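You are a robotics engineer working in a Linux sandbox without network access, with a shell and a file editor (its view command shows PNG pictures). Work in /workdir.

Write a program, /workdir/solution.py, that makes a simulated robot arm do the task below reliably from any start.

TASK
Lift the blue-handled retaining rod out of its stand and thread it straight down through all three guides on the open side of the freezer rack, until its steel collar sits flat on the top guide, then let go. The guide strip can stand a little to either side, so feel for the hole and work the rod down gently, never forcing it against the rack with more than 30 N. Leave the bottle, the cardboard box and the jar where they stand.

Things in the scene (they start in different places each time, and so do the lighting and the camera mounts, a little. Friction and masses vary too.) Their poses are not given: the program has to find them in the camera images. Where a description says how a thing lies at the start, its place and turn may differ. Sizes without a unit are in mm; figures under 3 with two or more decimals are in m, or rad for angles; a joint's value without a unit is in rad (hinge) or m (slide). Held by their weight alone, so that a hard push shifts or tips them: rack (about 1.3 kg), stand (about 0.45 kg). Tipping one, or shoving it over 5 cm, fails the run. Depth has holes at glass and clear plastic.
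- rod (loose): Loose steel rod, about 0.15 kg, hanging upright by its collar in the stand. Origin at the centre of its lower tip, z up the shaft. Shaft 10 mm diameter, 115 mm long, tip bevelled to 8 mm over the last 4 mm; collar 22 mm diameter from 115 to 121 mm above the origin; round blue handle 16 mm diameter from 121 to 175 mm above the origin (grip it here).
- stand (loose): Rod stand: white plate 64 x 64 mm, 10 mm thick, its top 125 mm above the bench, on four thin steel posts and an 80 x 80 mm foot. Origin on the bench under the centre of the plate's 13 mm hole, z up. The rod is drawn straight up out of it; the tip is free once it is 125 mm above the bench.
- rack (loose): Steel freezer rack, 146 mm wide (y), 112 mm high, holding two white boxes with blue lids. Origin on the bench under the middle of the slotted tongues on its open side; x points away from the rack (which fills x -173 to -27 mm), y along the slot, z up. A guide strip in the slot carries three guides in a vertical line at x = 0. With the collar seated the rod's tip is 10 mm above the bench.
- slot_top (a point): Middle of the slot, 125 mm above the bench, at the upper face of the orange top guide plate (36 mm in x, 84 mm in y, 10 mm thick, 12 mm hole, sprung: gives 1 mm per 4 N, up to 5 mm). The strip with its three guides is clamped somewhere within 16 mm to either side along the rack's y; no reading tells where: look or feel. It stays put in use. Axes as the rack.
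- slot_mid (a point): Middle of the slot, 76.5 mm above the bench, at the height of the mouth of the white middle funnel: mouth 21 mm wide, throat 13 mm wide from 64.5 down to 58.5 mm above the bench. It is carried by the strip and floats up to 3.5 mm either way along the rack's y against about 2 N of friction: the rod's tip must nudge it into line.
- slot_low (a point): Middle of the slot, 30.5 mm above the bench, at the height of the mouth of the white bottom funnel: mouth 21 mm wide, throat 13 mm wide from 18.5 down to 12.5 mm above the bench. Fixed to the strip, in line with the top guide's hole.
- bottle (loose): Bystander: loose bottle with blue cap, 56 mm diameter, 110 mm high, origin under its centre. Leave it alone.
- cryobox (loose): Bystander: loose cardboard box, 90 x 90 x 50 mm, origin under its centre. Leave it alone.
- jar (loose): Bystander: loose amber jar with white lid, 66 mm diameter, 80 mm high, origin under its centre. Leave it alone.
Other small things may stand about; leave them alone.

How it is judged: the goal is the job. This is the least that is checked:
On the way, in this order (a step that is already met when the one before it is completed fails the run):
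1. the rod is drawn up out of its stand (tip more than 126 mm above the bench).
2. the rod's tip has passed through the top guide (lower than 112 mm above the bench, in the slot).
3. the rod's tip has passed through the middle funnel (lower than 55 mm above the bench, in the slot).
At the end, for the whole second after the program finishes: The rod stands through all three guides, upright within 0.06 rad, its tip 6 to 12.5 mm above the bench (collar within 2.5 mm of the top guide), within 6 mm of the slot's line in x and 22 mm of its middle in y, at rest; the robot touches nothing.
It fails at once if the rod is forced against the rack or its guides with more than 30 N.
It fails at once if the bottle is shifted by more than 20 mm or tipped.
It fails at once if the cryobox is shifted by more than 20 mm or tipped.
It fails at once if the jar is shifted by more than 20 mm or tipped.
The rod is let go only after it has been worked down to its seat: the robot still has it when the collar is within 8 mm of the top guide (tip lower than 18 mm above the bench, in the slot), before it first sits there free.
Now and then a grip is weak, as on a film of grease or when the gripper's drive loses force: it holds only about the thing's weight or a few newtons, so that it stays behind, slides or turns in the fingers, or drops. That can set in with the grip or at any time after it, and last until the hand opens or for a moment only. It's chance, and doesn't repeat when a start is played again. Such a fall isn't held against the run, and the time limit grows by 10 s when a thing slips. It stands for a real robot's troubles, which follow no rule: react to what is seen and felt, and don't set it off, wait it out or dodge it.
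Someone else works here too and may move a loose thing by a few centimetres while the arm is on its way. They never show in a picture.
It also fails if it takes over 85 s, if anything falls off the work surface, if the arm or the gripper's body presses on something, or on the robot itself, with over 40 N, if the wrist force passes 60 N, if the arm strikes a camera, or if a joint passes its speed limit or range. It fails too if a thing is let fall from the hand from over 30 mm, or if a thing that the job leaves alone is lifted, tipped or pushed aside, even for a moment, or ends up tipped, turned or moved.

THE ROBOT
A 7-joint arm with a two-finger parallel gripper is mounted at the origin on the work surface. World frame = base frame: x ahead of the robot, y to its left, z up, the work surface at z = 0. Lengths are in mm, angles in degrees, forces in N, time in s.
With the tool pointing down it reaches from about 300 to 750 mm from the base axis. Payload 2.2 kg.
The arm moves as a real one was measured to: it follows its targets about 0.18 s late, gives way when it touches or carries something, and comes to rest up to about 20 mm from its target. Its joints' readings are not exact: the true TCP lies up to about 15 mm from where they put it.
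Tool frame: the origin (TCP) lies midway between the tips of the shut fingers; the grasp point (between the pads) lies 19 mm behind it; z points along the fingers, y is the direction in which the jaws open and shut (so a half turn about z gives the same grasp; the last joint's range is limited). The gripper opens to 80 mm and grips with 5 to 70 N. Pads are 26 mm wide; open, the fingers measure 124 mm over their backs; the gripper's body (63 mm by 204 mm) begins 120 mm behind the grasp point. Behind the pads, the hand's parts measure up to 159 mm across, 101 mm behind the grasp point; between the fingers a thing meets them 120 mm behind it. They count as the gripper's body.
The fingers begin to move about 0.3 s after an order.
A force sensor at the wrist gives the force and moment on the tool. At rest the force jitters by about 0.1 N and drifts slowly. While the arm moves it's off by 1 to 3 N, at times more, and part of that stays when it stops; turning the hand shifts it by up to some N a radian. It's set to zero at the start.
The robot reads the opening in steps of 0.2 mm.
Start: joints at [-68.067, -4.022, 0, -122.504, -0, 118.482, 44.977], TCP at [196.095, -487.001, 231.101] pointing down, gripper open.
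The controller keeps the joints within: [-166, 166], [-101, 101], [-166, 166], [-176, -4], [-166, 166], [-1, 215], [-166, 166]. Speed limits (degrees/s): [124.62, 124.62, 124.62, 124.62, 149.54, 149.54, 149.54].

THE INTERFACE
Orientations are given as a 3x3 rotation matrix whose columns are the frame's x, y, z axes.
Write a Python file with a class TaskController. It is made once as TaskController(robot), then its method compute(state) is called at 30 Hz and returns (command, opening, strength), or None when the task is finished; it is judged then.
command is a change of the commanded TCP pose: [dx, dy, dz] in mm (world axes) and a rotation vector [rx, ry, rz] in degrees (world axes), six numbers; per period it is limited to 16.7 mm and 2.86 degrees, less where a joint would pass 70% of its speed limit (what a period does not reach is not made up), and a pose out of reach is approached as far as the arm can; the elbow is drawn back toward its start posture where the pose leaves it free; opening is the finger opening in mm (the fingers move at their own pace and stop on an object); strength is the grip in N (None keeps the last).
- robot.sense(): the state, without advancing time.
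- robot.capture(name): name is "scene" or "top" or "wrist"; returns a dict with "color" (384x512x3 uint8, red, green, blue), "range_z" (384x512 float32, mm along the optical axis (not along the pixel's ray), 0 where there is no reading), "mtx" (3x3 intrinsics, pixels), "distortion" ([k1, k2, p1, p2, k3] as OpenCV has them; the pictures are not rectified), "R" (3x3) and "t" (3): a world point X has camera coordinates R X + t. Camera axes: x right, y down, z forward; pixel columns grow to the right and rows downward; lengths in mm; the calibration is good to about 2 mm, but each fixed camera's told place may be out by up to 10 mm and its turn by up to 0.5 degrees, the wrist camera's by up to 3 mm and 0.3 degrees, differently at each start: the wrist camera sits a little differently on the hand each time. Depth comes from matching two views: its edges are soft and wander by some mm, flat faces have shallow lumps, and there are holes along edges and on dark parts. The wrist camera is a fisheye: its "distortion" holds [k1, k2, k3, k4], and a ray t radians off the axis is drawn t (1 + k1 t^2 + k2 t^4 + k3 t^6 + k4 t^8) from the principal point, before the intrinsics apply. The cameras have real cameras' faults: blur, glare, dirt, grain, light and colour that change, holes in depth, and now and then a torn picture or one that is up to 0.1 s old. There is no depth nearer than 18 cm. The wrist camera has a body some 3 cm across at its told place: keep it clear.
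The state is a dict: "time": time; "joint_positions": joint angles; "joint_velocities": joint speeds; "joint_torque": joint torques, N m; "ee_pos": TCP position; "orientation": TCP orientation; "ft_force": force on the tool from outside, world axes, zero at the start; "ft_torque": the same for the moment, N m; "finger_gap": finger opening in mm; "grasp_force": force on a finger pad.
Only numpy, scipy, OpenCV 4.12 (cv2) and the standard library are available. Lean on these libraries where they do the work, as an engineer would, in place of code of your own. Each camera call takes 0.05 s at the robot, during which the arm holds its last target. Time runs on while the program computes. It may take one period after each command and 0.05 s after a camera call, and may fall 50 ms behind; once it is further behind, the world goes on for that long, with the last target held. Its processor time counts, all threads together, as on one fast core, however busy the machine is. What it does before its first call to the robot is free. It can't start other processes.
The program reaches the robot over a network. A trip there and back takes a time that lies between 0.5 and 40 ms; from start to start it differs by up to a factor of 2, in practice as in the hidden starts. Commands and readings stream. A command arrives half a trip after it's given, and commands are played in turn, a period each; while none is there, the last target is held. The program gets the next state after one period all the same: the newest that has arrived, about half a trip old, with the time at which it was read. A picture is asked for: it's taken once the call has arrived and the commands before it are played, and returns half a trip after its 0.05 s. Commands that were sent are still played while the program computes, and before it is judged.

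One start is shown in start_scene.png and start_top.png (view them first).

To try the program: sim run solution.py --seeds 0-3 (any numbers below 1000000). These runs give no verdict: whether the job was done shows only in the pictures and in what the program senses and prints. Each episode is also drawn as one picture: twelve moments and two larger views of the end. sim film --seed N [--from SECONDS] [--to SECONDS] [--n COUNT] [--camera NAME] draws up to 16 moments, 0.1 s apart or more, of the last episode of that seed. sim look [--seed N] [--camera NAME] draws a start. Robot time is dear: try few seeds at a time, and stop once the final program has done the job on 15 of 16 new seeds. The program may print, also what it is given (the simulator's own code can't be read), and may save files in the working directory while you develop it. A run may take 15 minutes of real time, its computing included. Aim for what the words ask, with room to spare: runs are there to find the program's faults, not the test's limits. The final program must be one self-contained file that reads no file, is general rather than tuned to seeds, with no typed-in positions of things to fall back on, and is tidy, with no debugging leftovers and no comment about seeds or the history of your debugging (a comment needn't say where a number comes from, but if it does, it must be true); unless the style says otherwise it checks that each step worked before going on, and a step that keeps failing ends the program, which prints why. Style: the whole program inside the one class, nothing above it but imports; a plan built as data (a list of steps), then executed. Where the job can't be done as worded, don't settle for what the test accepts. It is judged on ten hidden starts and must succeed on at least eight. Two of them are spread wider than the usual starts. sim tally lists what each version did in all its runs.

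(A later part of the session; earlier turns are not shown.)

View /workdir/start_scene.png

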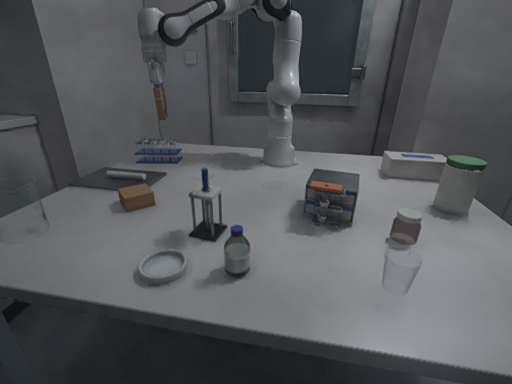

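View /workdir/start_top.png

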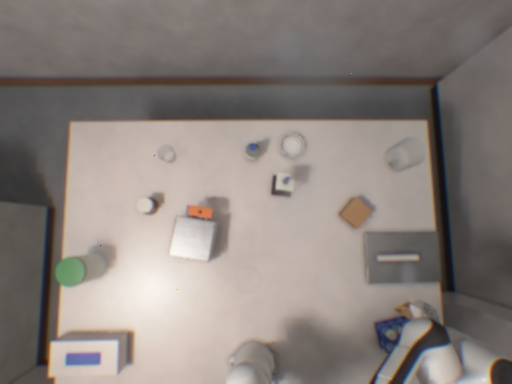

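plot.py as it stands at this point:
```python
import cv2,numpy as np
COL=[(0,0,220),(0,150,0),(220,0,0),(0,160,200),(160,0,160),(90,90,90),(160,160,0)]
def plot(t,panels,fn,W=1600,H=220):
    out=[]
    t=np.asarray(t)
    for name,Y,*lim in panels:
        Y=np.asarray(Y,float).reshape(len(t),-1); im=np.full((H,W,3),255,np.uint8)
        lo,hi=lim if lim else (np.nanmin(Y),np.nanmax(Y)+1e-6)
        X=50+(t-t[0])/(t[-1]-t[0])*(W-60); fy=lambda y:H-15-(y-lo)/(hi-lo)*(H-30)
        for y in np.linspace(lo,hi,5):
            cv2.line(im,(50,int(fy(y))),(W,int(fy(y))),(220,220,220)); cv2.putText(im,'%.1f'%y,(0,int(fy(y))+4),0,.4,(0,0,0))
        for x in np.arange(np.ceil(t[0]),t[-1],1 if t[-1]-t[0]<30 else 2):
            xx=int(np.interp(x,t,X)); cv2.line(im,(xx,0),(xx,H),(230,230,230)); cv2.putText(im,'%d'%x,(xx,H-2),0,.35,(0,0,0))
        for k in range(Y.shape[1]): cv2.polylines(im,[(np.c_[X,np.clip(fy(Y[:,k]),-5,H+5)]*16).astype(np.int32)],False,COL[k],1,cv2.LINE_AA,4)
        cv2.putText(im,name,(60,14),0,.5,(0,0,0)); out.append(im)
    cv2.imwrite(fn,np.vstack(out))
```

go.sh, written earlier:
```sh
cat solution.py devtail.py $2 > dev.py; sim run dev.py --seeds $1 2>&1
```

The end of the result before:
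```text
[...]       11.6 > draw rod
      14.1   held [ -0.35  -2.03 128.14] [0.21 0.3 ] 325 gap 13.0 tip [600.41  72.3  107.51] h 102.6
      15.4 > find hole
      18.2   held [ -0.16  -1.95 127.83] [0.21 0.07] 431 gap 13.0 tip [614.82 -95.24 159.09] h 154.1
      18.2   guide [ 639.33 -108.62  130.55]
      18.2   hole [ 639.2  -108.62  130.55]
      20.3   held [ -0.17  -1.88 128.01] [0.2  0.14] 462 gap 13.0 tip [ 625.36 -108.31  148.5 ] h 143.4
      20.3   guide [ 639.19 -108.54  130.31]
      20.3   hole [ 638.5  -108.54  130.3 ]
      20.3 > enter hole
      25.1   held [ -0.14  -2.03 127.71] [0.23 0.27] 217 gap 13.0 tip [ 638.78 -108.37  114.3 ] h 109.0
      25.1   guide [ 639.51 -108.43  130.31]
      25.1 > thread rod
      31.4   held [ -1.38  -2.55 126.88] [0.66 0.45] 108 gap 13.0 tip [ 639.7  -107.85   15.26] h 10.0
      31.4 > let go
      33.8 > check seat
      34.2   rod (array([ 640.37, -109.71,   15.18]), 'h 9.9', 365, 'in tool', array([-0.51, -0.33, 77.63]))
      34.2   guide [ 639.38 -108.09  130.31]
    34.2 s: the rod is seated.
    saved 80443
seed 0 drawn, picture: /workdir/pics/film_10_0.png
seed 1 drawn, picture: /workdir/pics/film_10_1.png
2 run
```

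```bash
cd /workdir; cat > pl.py <<'E'
import pickle,numpy as np,sys
from plot import plot
from scipy.spatial.transform import Rotation as Rot
log,views=pickle.load(open('data/r_%s.pkl'%sys.argv[1],'rb'))
if len(sys.argv)>2: log=[l for l in log if float(sys.argv[2])<l['time']<float(sys.argv[3])]
A=lambda k:np.array([l[k] for l in log])
er=np.degrees((Rot.from_matrix(A('orientation'))*Rot.from_matrix(A('R')).inv()).as_rotvec())
plot(A('time'),[('z,tip',np.c_[A('ee_pos')[:,2],A('tiph')]),('pos-p',A('ee_pos')-A('p'),-4,4),('rot-R',er,-1,1),('trim',A('trim')),('F',A('ft_force')),('T',A('ft_torque')),('gap,gf',np.c_[A('finger_gap'),A('grasp_force')])],'m.png',H=170)
E
python3 pl.py 34316
```

View /workdir/m.png

View /workdir/pics/film_10_1.png

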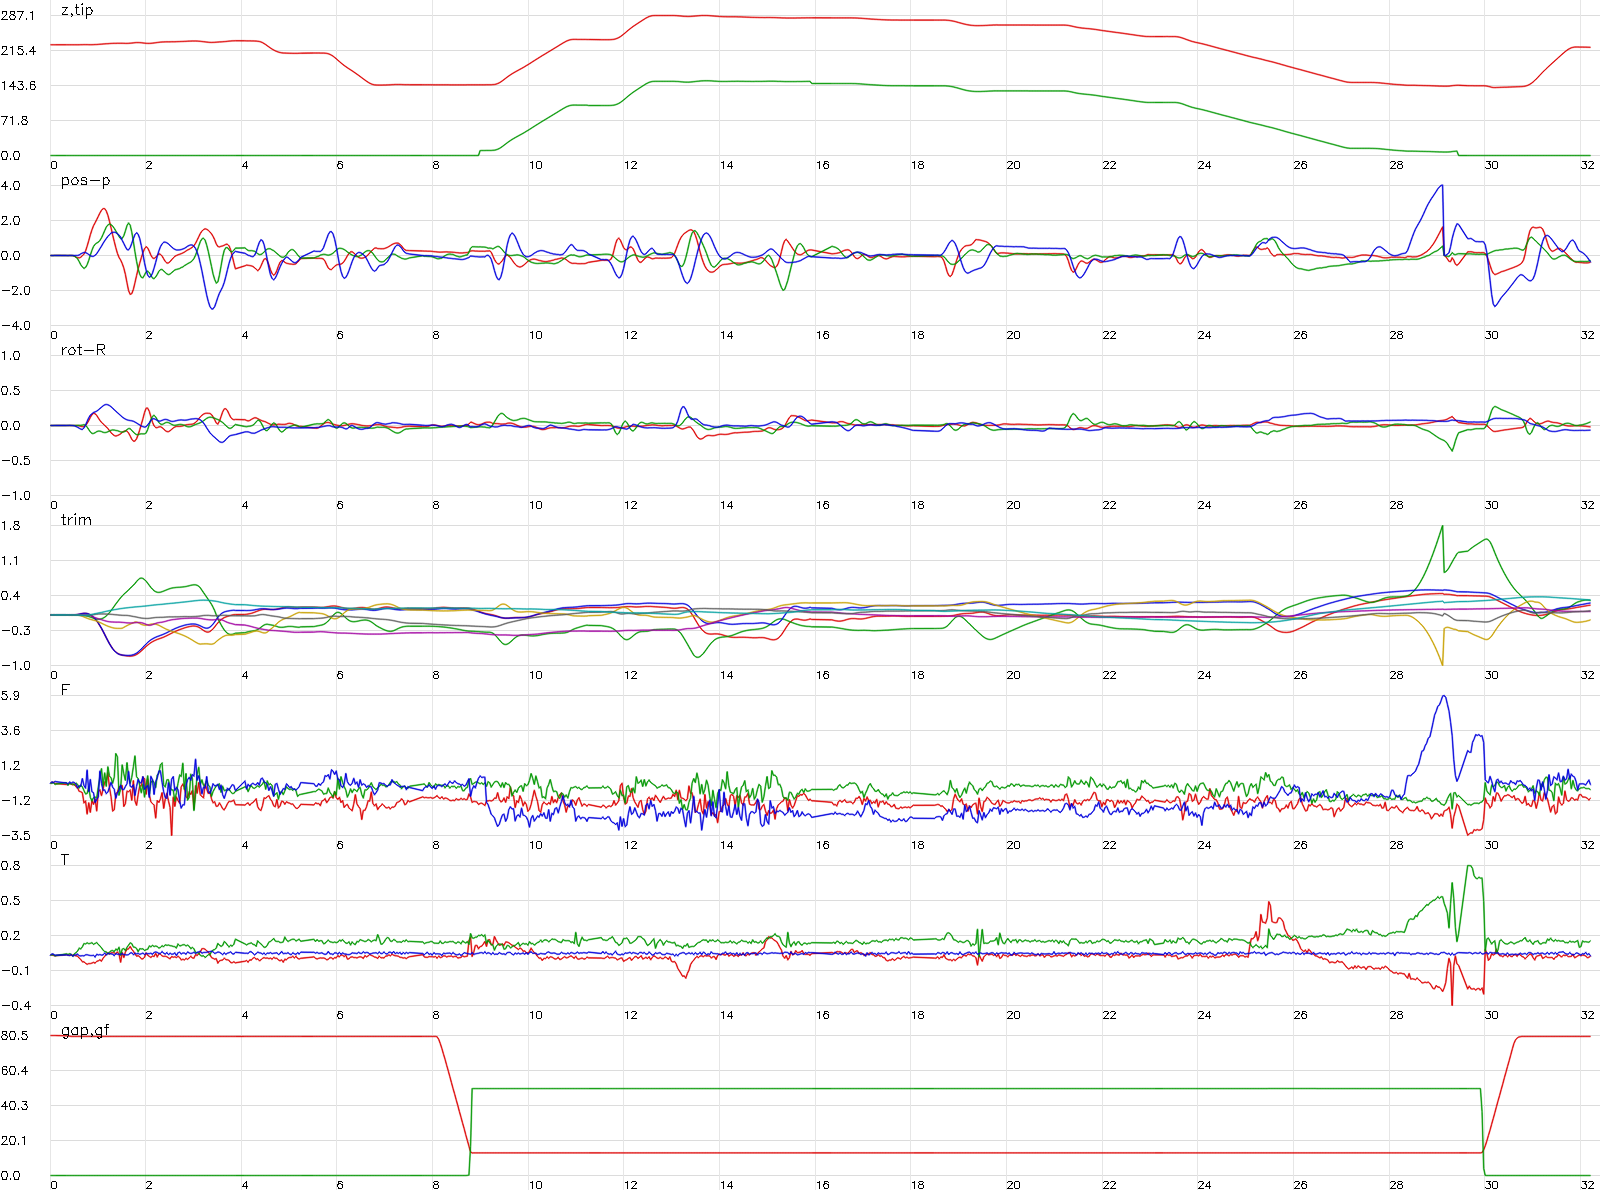

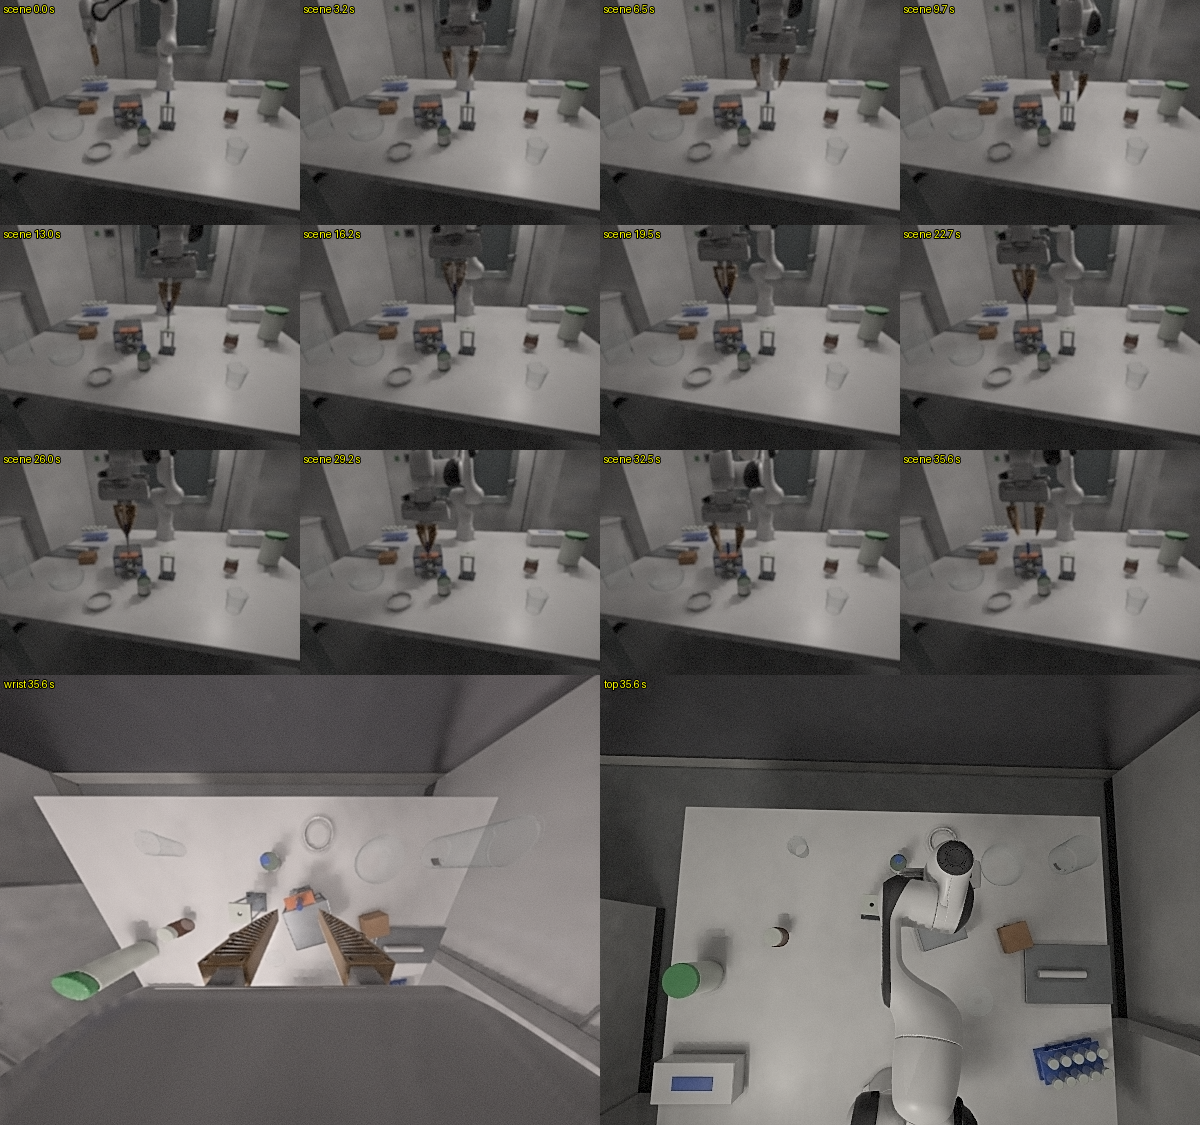

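```bash
cd /workdir; sh go.sh 2-9 > o.txt; grep -E "^seed|peaks|s, |s:|saved|Giv|Error|held|hole \[|hole None" o.txt | cut -c1-150
```

```text
seed 2: ran (48.49 s, 0.33 s of it while the program computed)
  peaks (forces smoothed over 0.04 s; joint_speed as a share of its limit): {'wrist_N': 5.43, 'joint_speed': 0.36}
      12.8   held [  0.06   1.08 127.75] [ 0.03 -0.13] 307 gap 11.5 tip [695.34 -76.87 110.04] h 102.3
      17.1   held [  0.18   0.89 127.92] [-0.1   0.09] 402 gap 11.5 tip [594.02 102.92 154.89] h 147.6
      17.1   hole [610.86  98.29 132.71]
      22.1   held [  0.24   1.34 128.08] [-0.09 -0.3 ] 205 gap 11.5 tip [611.27  97.55 116.39] h 109.2
      28.6   held [ -1.17   4.16 126.19] [ 0.45 -1.33] 91 gap 11.5 tip [611.51  94.94  14.8 ] h 8.4
    28.6 s, thread rod: no seat felt; the tip is at a height of 8 mm
      33.9   held [  4.21   3.96 122.46] [-1.62 -1.4 ] 77 gap 11.7 tip [615.28  94.63  14.59] h 8.1
    33.9 s, thread rod: no seat felt; the tip is at a height of 8 mm
      39.1   held [ -1.48   4.82 120.02] [ 0.72 -1.84] 63 gap 11.7 tip [610.67  94.04  14.61] h 8.2
    39.1 s, thread rod: no seat felt; the tip is at a height of 8 mm
      44.1   held [ -1.67   4.04 119.89] [ 0.85 -1.47] 77 gap 11.7 tip [609.02  95.05  15.59] h 9.1
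    47.0 s: the rod is seated.
    saved 75445
seed 3: ran (46.79 s, 0.43 s of it while the program computed)
  peaks (forces smoothed over 0.04 s; joint_speed as a share of its limit): {'wrist_N': 5.58, 'joint_speed': 0.26}; upsets: ['rack was moved 25 mm at 
      14.4   held [  0.61   0.64 127.84] [-0.18 -0.06] 312 gap 12.1 tip [458.11 144.63 108.16] h 103.3
      19.2   held [  0.72   0.21 128.39] [-0.15  0.13] 408 gap 12.1 tip [ 462.21 -107.02  156.9 ] h 152.2
      19.2   hole [471.77 -87.59 129.55]
      21.5   held [  0.46   0.42 128.38] [-0.06  0.11] 410 gap 12.1 tip [457.45 -88.26 147.63] h 142.9
      21.5   hole [471.06 -86.48 129.88]
      25.8   held [  0.6    0.8  128.04] [-0.08 -0.08] 195 gap 12.1 tip [471.43 -87.08 113.93] h 109.0
      32.3   held [  2.26   1.23 123.15] [-0.72 -0.29] 79 gap 12.3 tip [474.5  -88.16  13.68] h 8.9
    32.3 s, thread rod: no seat felt; the tip is at a height of 9 mm
      37.5   held [ -2.     0.55 119.46] [ 1.03 -0.06] 69 gap 12.3 tip [470.64 -88.04  13.79] h 9.1
    37.5 s, thread rod: no seat felt; the tip is at a height of 9 mm
      42.4   held [ -1.68   0.52 119.66] [0.85 0.02] 76 gap 12.3 tip [472.54 -88.06  14.4 ] h 9.5
    45.3 s: the rod is seated.
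    saved 86772
seed 4: ran (35.51 s, 0.21 s of it while the program computed)
  peaks (forces smoothed over 0.04 s; joint_speed as a share of its limit): {'wrist_N': 5.61, 'joint_speed': 0.26}
      13.4   held [  0.01   0.02 127.97] [0.1  0.09] 296 gap 13.0 tip [640.54 -40.34 106.16] h 102.5
      17.9   held [ -0.01   0.56 128.06] [0.14 0.03] 434 gap 13.0 tip [559.26 233.72 151.16] h 147.8
      17.9   hole [587.38 229.59 128.95]
      20.0   held [ -0.37   0.35 128.21] [ 0.26 -0.01] 424 gap 13.0 tip [572.83 227.44 146.32] h 142.8
      20.0   hole [587.13 230.03 128.75]
      24.8   held [ -0.36  -0.06 128.07] [0.26 0.2 ] 213 gap 13.0 tip [587.46 230.36 112.72] h 109.2
      31.2   held [ -3.66   2.81 126.41] [ 1.42 -1.2 ] 102 gap 13.0 tip [586.79 227.64  13.44] h 10.2
    34.1 s: the rod is seated.
    saved 95587
seed 5: ran (36.36 s, 0.34 s of it while the program computed)
  peaks (forces smoothed over 0.04 s; joint_speed as a share of its limit): {'wrist_N': 5.31, 'joint_speed': 0.24}
      14.4   held [ -0.19   0.96 127.93] [0.1  0.22] 307 gap 13.0 tip [510.1  151.53 106.63] h 101.7
      19.1   held [ -0.     0.72 127.85] [0.08 0.02] 399 gap 13.0 tip [ 459.57 -177.19  156.77] h 151.8
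      19.1   hole [ 482.47 -179.36  130.23]
      21.3   held [ -0.61   1.19 128.1 ] [ 0.28 -0.1 ] 410 gap 13.0 tip [ 467.97 -179.2   147.97] h 143.0
      21.3   hole [ 482.31 -178.86  130.17]
      25.6   held [ -0.25   0.86 128.07] [0.07 0.14] 196 gap 13.0 tip [ 482.89 -178.92  113.97] h 109.0
      32.0   held [ -1.45   0.54 127.31] [0.44 0.03] 106 gap 13.0 tip [ 483.79 -178.8    13.43] h 9.1
    34.9 s: the rod is seated.
    saved 84569
seed 6: ran (39.31 s, 0.42 s of it while the program computed)
  peaks (forces smoothed over 0.04 s; joint_speed as a share of its limit): {'wrist_N': 6.27, 'joint_speed': 0.23}
      12.3   held [  0.19   0.46 128.17] [-0.13  0.19] 309 gap 13.0 tip [ 600.88 -147.5   110.88] h 102.3
      16.9   held [  0.42   1.32 128.12] [-0.13  0.03] 421 gap 13.0 tip [563.46 122.36 156.69] h 148.4
      16.9   hole [589.98 121.67 133.82]
      19.1   held [  0.7    0.62 127.88] [-0.21  0.18] 417 gap 13.0 tip [575.74 122.58 151.73] h 143.4
      19.1   hole [590.31 121.64 133.64]
      23.2   held [  0.63   0.66 128.62] [-0.31  0.21] 212 gap 13.0 tip [590.9  121.84 116.63] h 108.2
      29.7   held [ -0.62   3.11 127.91] [ 0.26 -0.86] 94 gap 13.0 tip [591.33 120.31  15.81] h 7.9
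    29.7 s, thread rod: no seat felt; the tip is at a height of 8 mm
      34.9   held [  0.72   4.88 127.92] [-0.31 -1.53] 106 gap 13.0 tip [591.87 117.57  17.05] h 9.0
    37.8 s: the rod is seated.
    saved 85507
seed 7: ran (39.83 s, 0.42 s of it while the program computed)
  peaks (forces smoothed over 0.04 s; joint_speed as a share of its limit): {'wrist_N': 6.14, 'joint_speed': 0.2}
      12.3   held [ -0.41  -0.6  128.27] [0.06 0.35] 291 gap 13.0 tip [548.56  40.81 108.61] h 101.5
      16.7   held [ -0.3   -0.36 128.47] [0.04 0.1 ] 426 gap 13.0 tip [ 599.75 -168.97  161.59] h 153.8
      16.7   hole [ 620.74 -179.49  133.15]
      18.9   held [ -0.15  -0.19 128.59] [-0.03  0.07] 425 gap 13.0 tip [ 607.14 -177.75  150.99] h 143.2
      18.9   hole [ 620.18 -178.96  132.94]
      23.8   held [ -0.25  -0.26 128.75] [-0.07 -0.07] 197 gap 13.0 tip [ 620.33 -178.98  116.48] h 108.7
      30.3   held [  1.35  -1.87 128.02] [-0.64  0.68] 101 gap 13.0 tip [ 623.69 -179.12   15.09] h 8.0
    30.3 s, thread rod: no seat felt; the tip is at a height of 8 mm
      35.5   held [ -1.29  -0.36 128.31] [0.4  0.23] 97 gap 13.0 tip [ 620.43 -180.79   15.82] h 8.5
    38.4 s: the rod is seated.
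    saved 30015
seed 8: ran (37.04 s, 0.49 s of it while the program computed)
  peaks (forces smoothed over 0.04 s; joint_speed as a share of its limit): {'wrist_N': 6.13, 'joint_speed': 0.16}
      13.5   held [  0.43   0.74 127.79] [-0.01 -0.61] 291 gap 13.0 tip [ 543.49 -187.29  108.16] h 102.1
      19.1   held [  0.61   0.5  127.92] [-0.1  -0.59] 397 gap 13.0 tip [525.35 148.2  151.38] h 145.5
      19.1   hole [549.91 144.86 131.38]
      21.2   held [  0.19   0.42 127.7 ] [ 0.11 -0.5 ] 401 gap 13.0 tip [535.48 145.54 149.28] h 143.4
      21.2   hole [549.5  145.07 131.17]
      26.2   held [  0.12   0.48 127.99] [ 0.14 -0.63] 202 gap 13.0 tip [549.87 144.94 114.56] h 108.6
      32.7   held [ -2.89   1.32 126.94] [ 1.11 -0.89] 106 gap 13.0 tip [549.23 145.4   15.06] h 9.4
    35.7 s: the rod is seated.
    saved 18482
seed 9: ran (35.51 s, 0.42 s of it while the program computed)
  peaks (forces smoothed over 0.04 s; joint_speed as a share of its limit): {'wrist_N': 5.46, 'joint_speed': 0.35}
      13.6   held [  0.95   0.42 128.32] [-0.28  0.54] 287 gap 13.0 tip [660.12 101.32 110.1 ] h 102.1
      18.6   held [  0.44   0.96 128.33] [-0.03  0.32] 388 gap 13.0 tip [ 528.07 -186.13  159.83] h 152.3
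      18.6   hole [ 540.45 -199.28  132.97]
      20.8   held [  0.71   1.05 128.29] [-0.19  0.32] 399 gap 13.0 tip [ 526.64 -198.14  150.78] h 143.2
      20.8   hole [ 540.37 -199.12  132.79]
      24.8   held [  0.41   0.82 127.9 ] [0.03 0.4 ] 203 gap 13.0 tip [ 540.5  -199.01  117.04] h 109.5
      31.2   held [ -0.06   2.02 127.9 ] [ 0.13 -0.2 ] 102 gap 13.0 tip [ 542.05 -199.53   15.63] h 8.7
    34.1 s: the rod is seated.
    saved 50551
seed 2 drawn, picture: /workdir/pics/film_18_2.png
seed 3 drawn, picture: /workdir/pics/film_18_3.png
seed 4 drawn, picture: /workdir/pics/film_18_4.png
seed 5 drawn, picture: /workdir/pics/film_18_5.png
seed 6 drawn, picture: /workdir/pics/film_18_6.png
seed 7 drawn, picture: /workdir/pics/film_18_7.png
seed 8 drawn, picture: /workdir/pics/film_18_8.png
seed 9 drawn, picture: /workdir/pics/film_18_9.png
```

```bash
cd /workdir; grep upsets o.txt; sed -n '/^seed 3: ran/,/saved/p' o.txt | cut -c1-170| head -30; python3 pl.py 75445 20 48; cp m.png m2.png; python3 pl.py 85507 18 38; du -sh data; df -h . | tail -1
```

View /workdir/m2.png

```text
  peaks (forces smoothed over 0.04 s; joint_speed as a share of its limit): {'wrist_N': 5.58, 'joint_speed': 0.26}; upsets: ['rack was moved 25 mm at 2.1 s']
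seed 3: ran (46.79 s, 0.43 s of it while the program computed)
  peaks (forces smoothed over 0.04 s; joint_speed as a share of its limit): {'wrist_N': 5.58, 'joint_speed': 0.26}; upsets: ['rack was moved 25 mm at 2.1 s']
  printed:
      0.0 > survey
      0.3 > find rod
      4.6   rod (array([460.03, 143.45,  15.21]), 'h 10.4', 221, 'in tool', array([ 9.2 , -0.18, 91.17]))
      4.6 > grip rod
      6.3   rod (array([459.58, 144.42,  15.33]), 'h 10.4', 410, 'in tool', array([-0.3 , -0.59, 64.7 ]))
      8.7   rod (array([458.92, 145.64,  15.16]), 'h 10.3', 312, 'in tool', array([-0.55, -0.82,  0.09]))
      10.1   rod (array([458.86, 145.72,  15.26]), 'h 10.4', 306, 'in tool', array([ 0.1 , -0.28, -0.07]))
      11.5 > draw rod
      14.4   held [  0.61   0.64 127.84] [-0.18 -0.06] 312 gap 12.1 tip [458.11 144.63 108.16] h 103.3
      15.6 > find hole
      19.2   held [  0.72   0.21 128.39] [-0.15  0.13] 408 gap 12.1 tip [ 462.21 -107.02  156.9 ] h 152.2
      19.2   guide [472.77 -87.59 129.56]
      19.2   hole [471.77 -87.59 129.55]
      21.5   held [  0.46   0.42 128.38] [-0.06  0.11] 410 gap 12.1 tip [457.45 -88.26 147.63] h 142.9
      21.5   guide [471.   -87.73 129.9 ]
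      21.5   hole [471.06 -86.48 129.88]
      21.5 > enter hole
      25.8   held [  0.6    0.8  128.04] [-0.08 -0.08] 195 gap 12.1 tip [471.43 -87.08 113.93] h 109.0
      25.8   guide [472.96 -86.37 129.9 ]
      25.8 > thread rod
      32.3   held [  2.26   1.23 123.15] [-0.72 -0.29] 79 gap 12.3 tip [474.5  -88.16  13.68] h 8.9
    32.3 s, thread rod: no seat felt; the tip is at a height of 9 mm
      32.3 > thread rod
      37.5   held [ -2.     0.55 119.46] [ 1.03 -0.06] 69 gap 12.3 tip [470.64 -88.04  13.79] h 9.1
    37.5 s, thread rod: no seat felt; the tip is at a height of 9 mm
      37.5 > thread rod
      42.4   held [ -1.68   0.52 119.66] [0.85 0.02] 76 gap 12.3 tip [472.54 -88.06  14.4 ] h 9.5
507M	data
/dev/vda        252G  2.7G   79G   4% /
```

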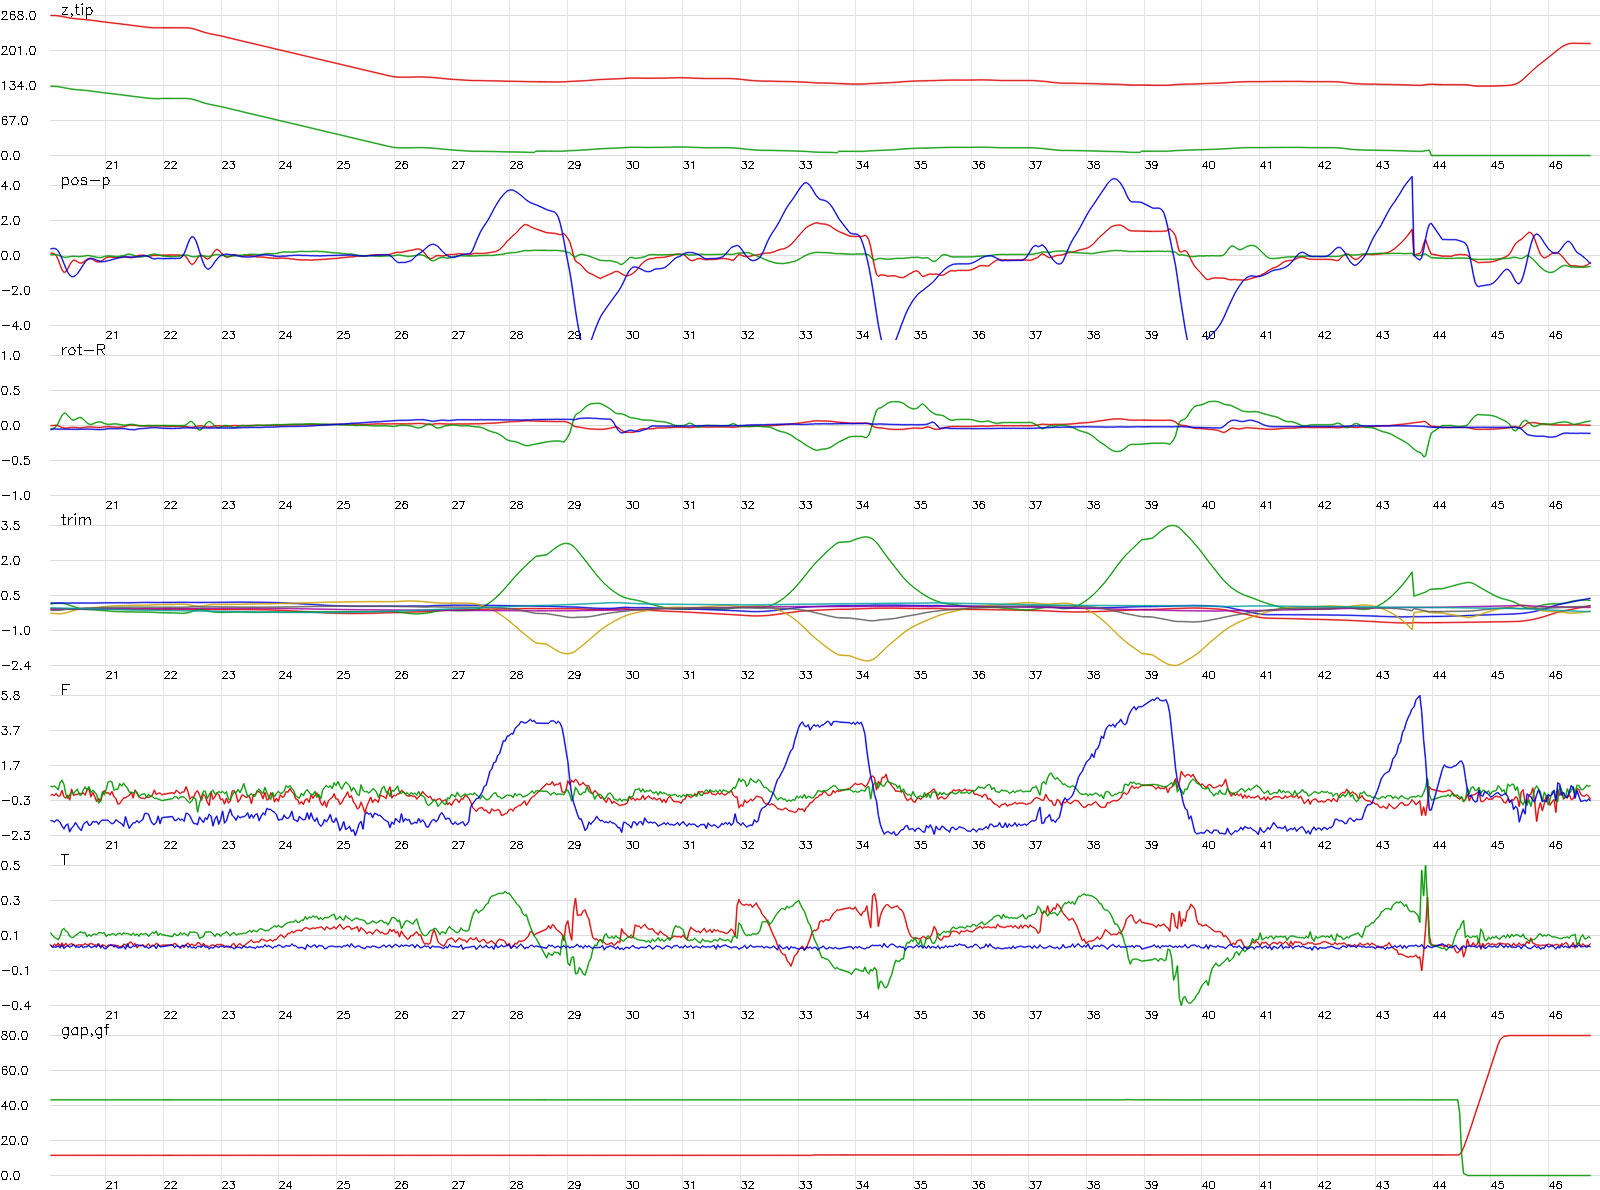

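```bash
cd /workdir; cat > g.py <<'E'
import pickle,numpy as np,sys
np.set_printoptions(precision=1,suppress=True,linewidth=220)
for f in sys.argv[1:]:
    log,views=pickle.load(open('data/r_%s.pkl'%f,'rb'))
    g=np.array([l['grasp_force'] for l in log]); w=np.array([l['finger_gap'] for l in log]); i=np.argmax(g>0)
    print(f,log[i]['time'],g[i-1:i+9],w[i-1:i+9]); print('   ',g[i::40],w[i::40])
E
python3 g.py 34316 80443 75445 86772 95587 85507; sim tally
```

```text
34316 8.7167 [ 0.   0.1  0.3 16.8 50.  50.  50.  50.  50.  50. ] [23.4 20.1 16.8 13.5 13.  13.  13.  13.  13.  13. ]
    [ 0.1 50.  50.  50.  50.  50.  50.  50.  50.  50.  50.  50.  50.  50.  50.   0.   0. ] [20.1 13.  13.  13.  13.  13.  13.  13.  13.  13.  13.  13.  13.  13.  13.  23.1 80. ]
80443 11.3417 [ 0.   0.2  7.  50.  50.  50.  50.  50.  50.  50. ] [21.  17.8 14.5 13.  13.  13.  13.  13.  13.  13. ]
    [ 0.2 50.  50.  50.  50.  50.  50.  50.  50.  50.  50.  50.  50.  50.  50.   0. ] [17.8 13.  13.  13.  13.  13.  13.  13.  13.  13.  13.  13.  13.  13.  13.  80. ]
75445 10.0333 [ 0.   0.5 16.8 50.  50.  50.  50.  50.  50.  50. ] [20.1 16.8 13.5 13.  13.  13.  13.  13.  13.  13. ]
    [ 0.5 50.  43.2 43.2 43.2 43.2 43.2 43.2 43.2 43.2 43.2 43.2 43.2 43.2 43.2 43.2 43.2 43.2 43.2 43.2 43.2 43.2 43.2 43.2 43.2  0.   0. ] [16.8 13.  11.5 11.5 11.5 11.5 11.5 11.5 11.5 11.5 11.5 11.5 11.5 11.5 11.5 11.5 11.5 11.7 11.7 11.7 11.7 11.7 11.7 11.7 11.7 35.  80. ]
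86772 11.1333 [ 0.   7.  50.  50.  50.  50.  50.  38.2 34.5 33.6] [17.8 14.5 13.  13.  13.  13.  13.  11.7 12.1 12.1]
    [ 7.  33.4 33.4 33.4 33.4 33.4 33.4 33.4 33.4 33.4 33.4 33.4 33.4 33.4 33.4 33.4 33.4 33.4 33.4 33.3 33.4 33.4 33.3  0.   0. ] [14.5 12.1 12.1 12.1 12.1 12.1 12.1 12.1 12.1 12.1 12.1 12.1 12.1 12.1 12.1 12.3 12.3 12.3 12.3 12.3 12.3 12.3 12.3 80.  80. ]
95587 10.6833 [ 0.  17.2 50.  50.  50.  50.  50.  50.  50.  50. ] [16.8 13.5 13.  13.  13.  13.  13.  13.  13.  13. ]
    [17.2 50.  50.  50.  50.  50.  50.  50.  50.  50.  50.  50.  50.  50.  50.   0.   0. ] [13.5 13.  13.  13.  13.  13.  13.  13.  13.  13.  13.  13.  13.  13.  13.  46.1 80. ]
85507 9.475 [ 0.   0.3  2.1 50.  50.  50.  50.  50.  50.  50. ] [21.8 18.5 15.2 13.  13.  13.  13.  13.  13.  13. ]
    [ 0.3 50.  50.  50.  50.  50.  50.  50.  50.  50.  50.  50.  50.  50.  50.  50.  50.  50.  50.   0. ] [18.5 13.  13.  13.  13.  13.  13.  13.  13.  13.  13.  13.  13.  13.  13.  13.  13.  13.  13.  80. ]
version 1, probe0.py: 6 runs, on seeds 0-5; peak wrist force 0 N, highest fall 0 mm, largest shift of a thing to be left alone 0 mm
version 2, probe1.py: 2 runs, on seeds 0-1; peak wrist force 2 N, highest fall 0 mm, largest shift of a thing to be left alone 0 mm
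version 3, dev.py: 10 runs, on seeds 0-9; peak wrist force 7 N, highest fall 0 mm, largest shift of a thing to be left alone 0 mm
The program as it stands hasn't run.
```

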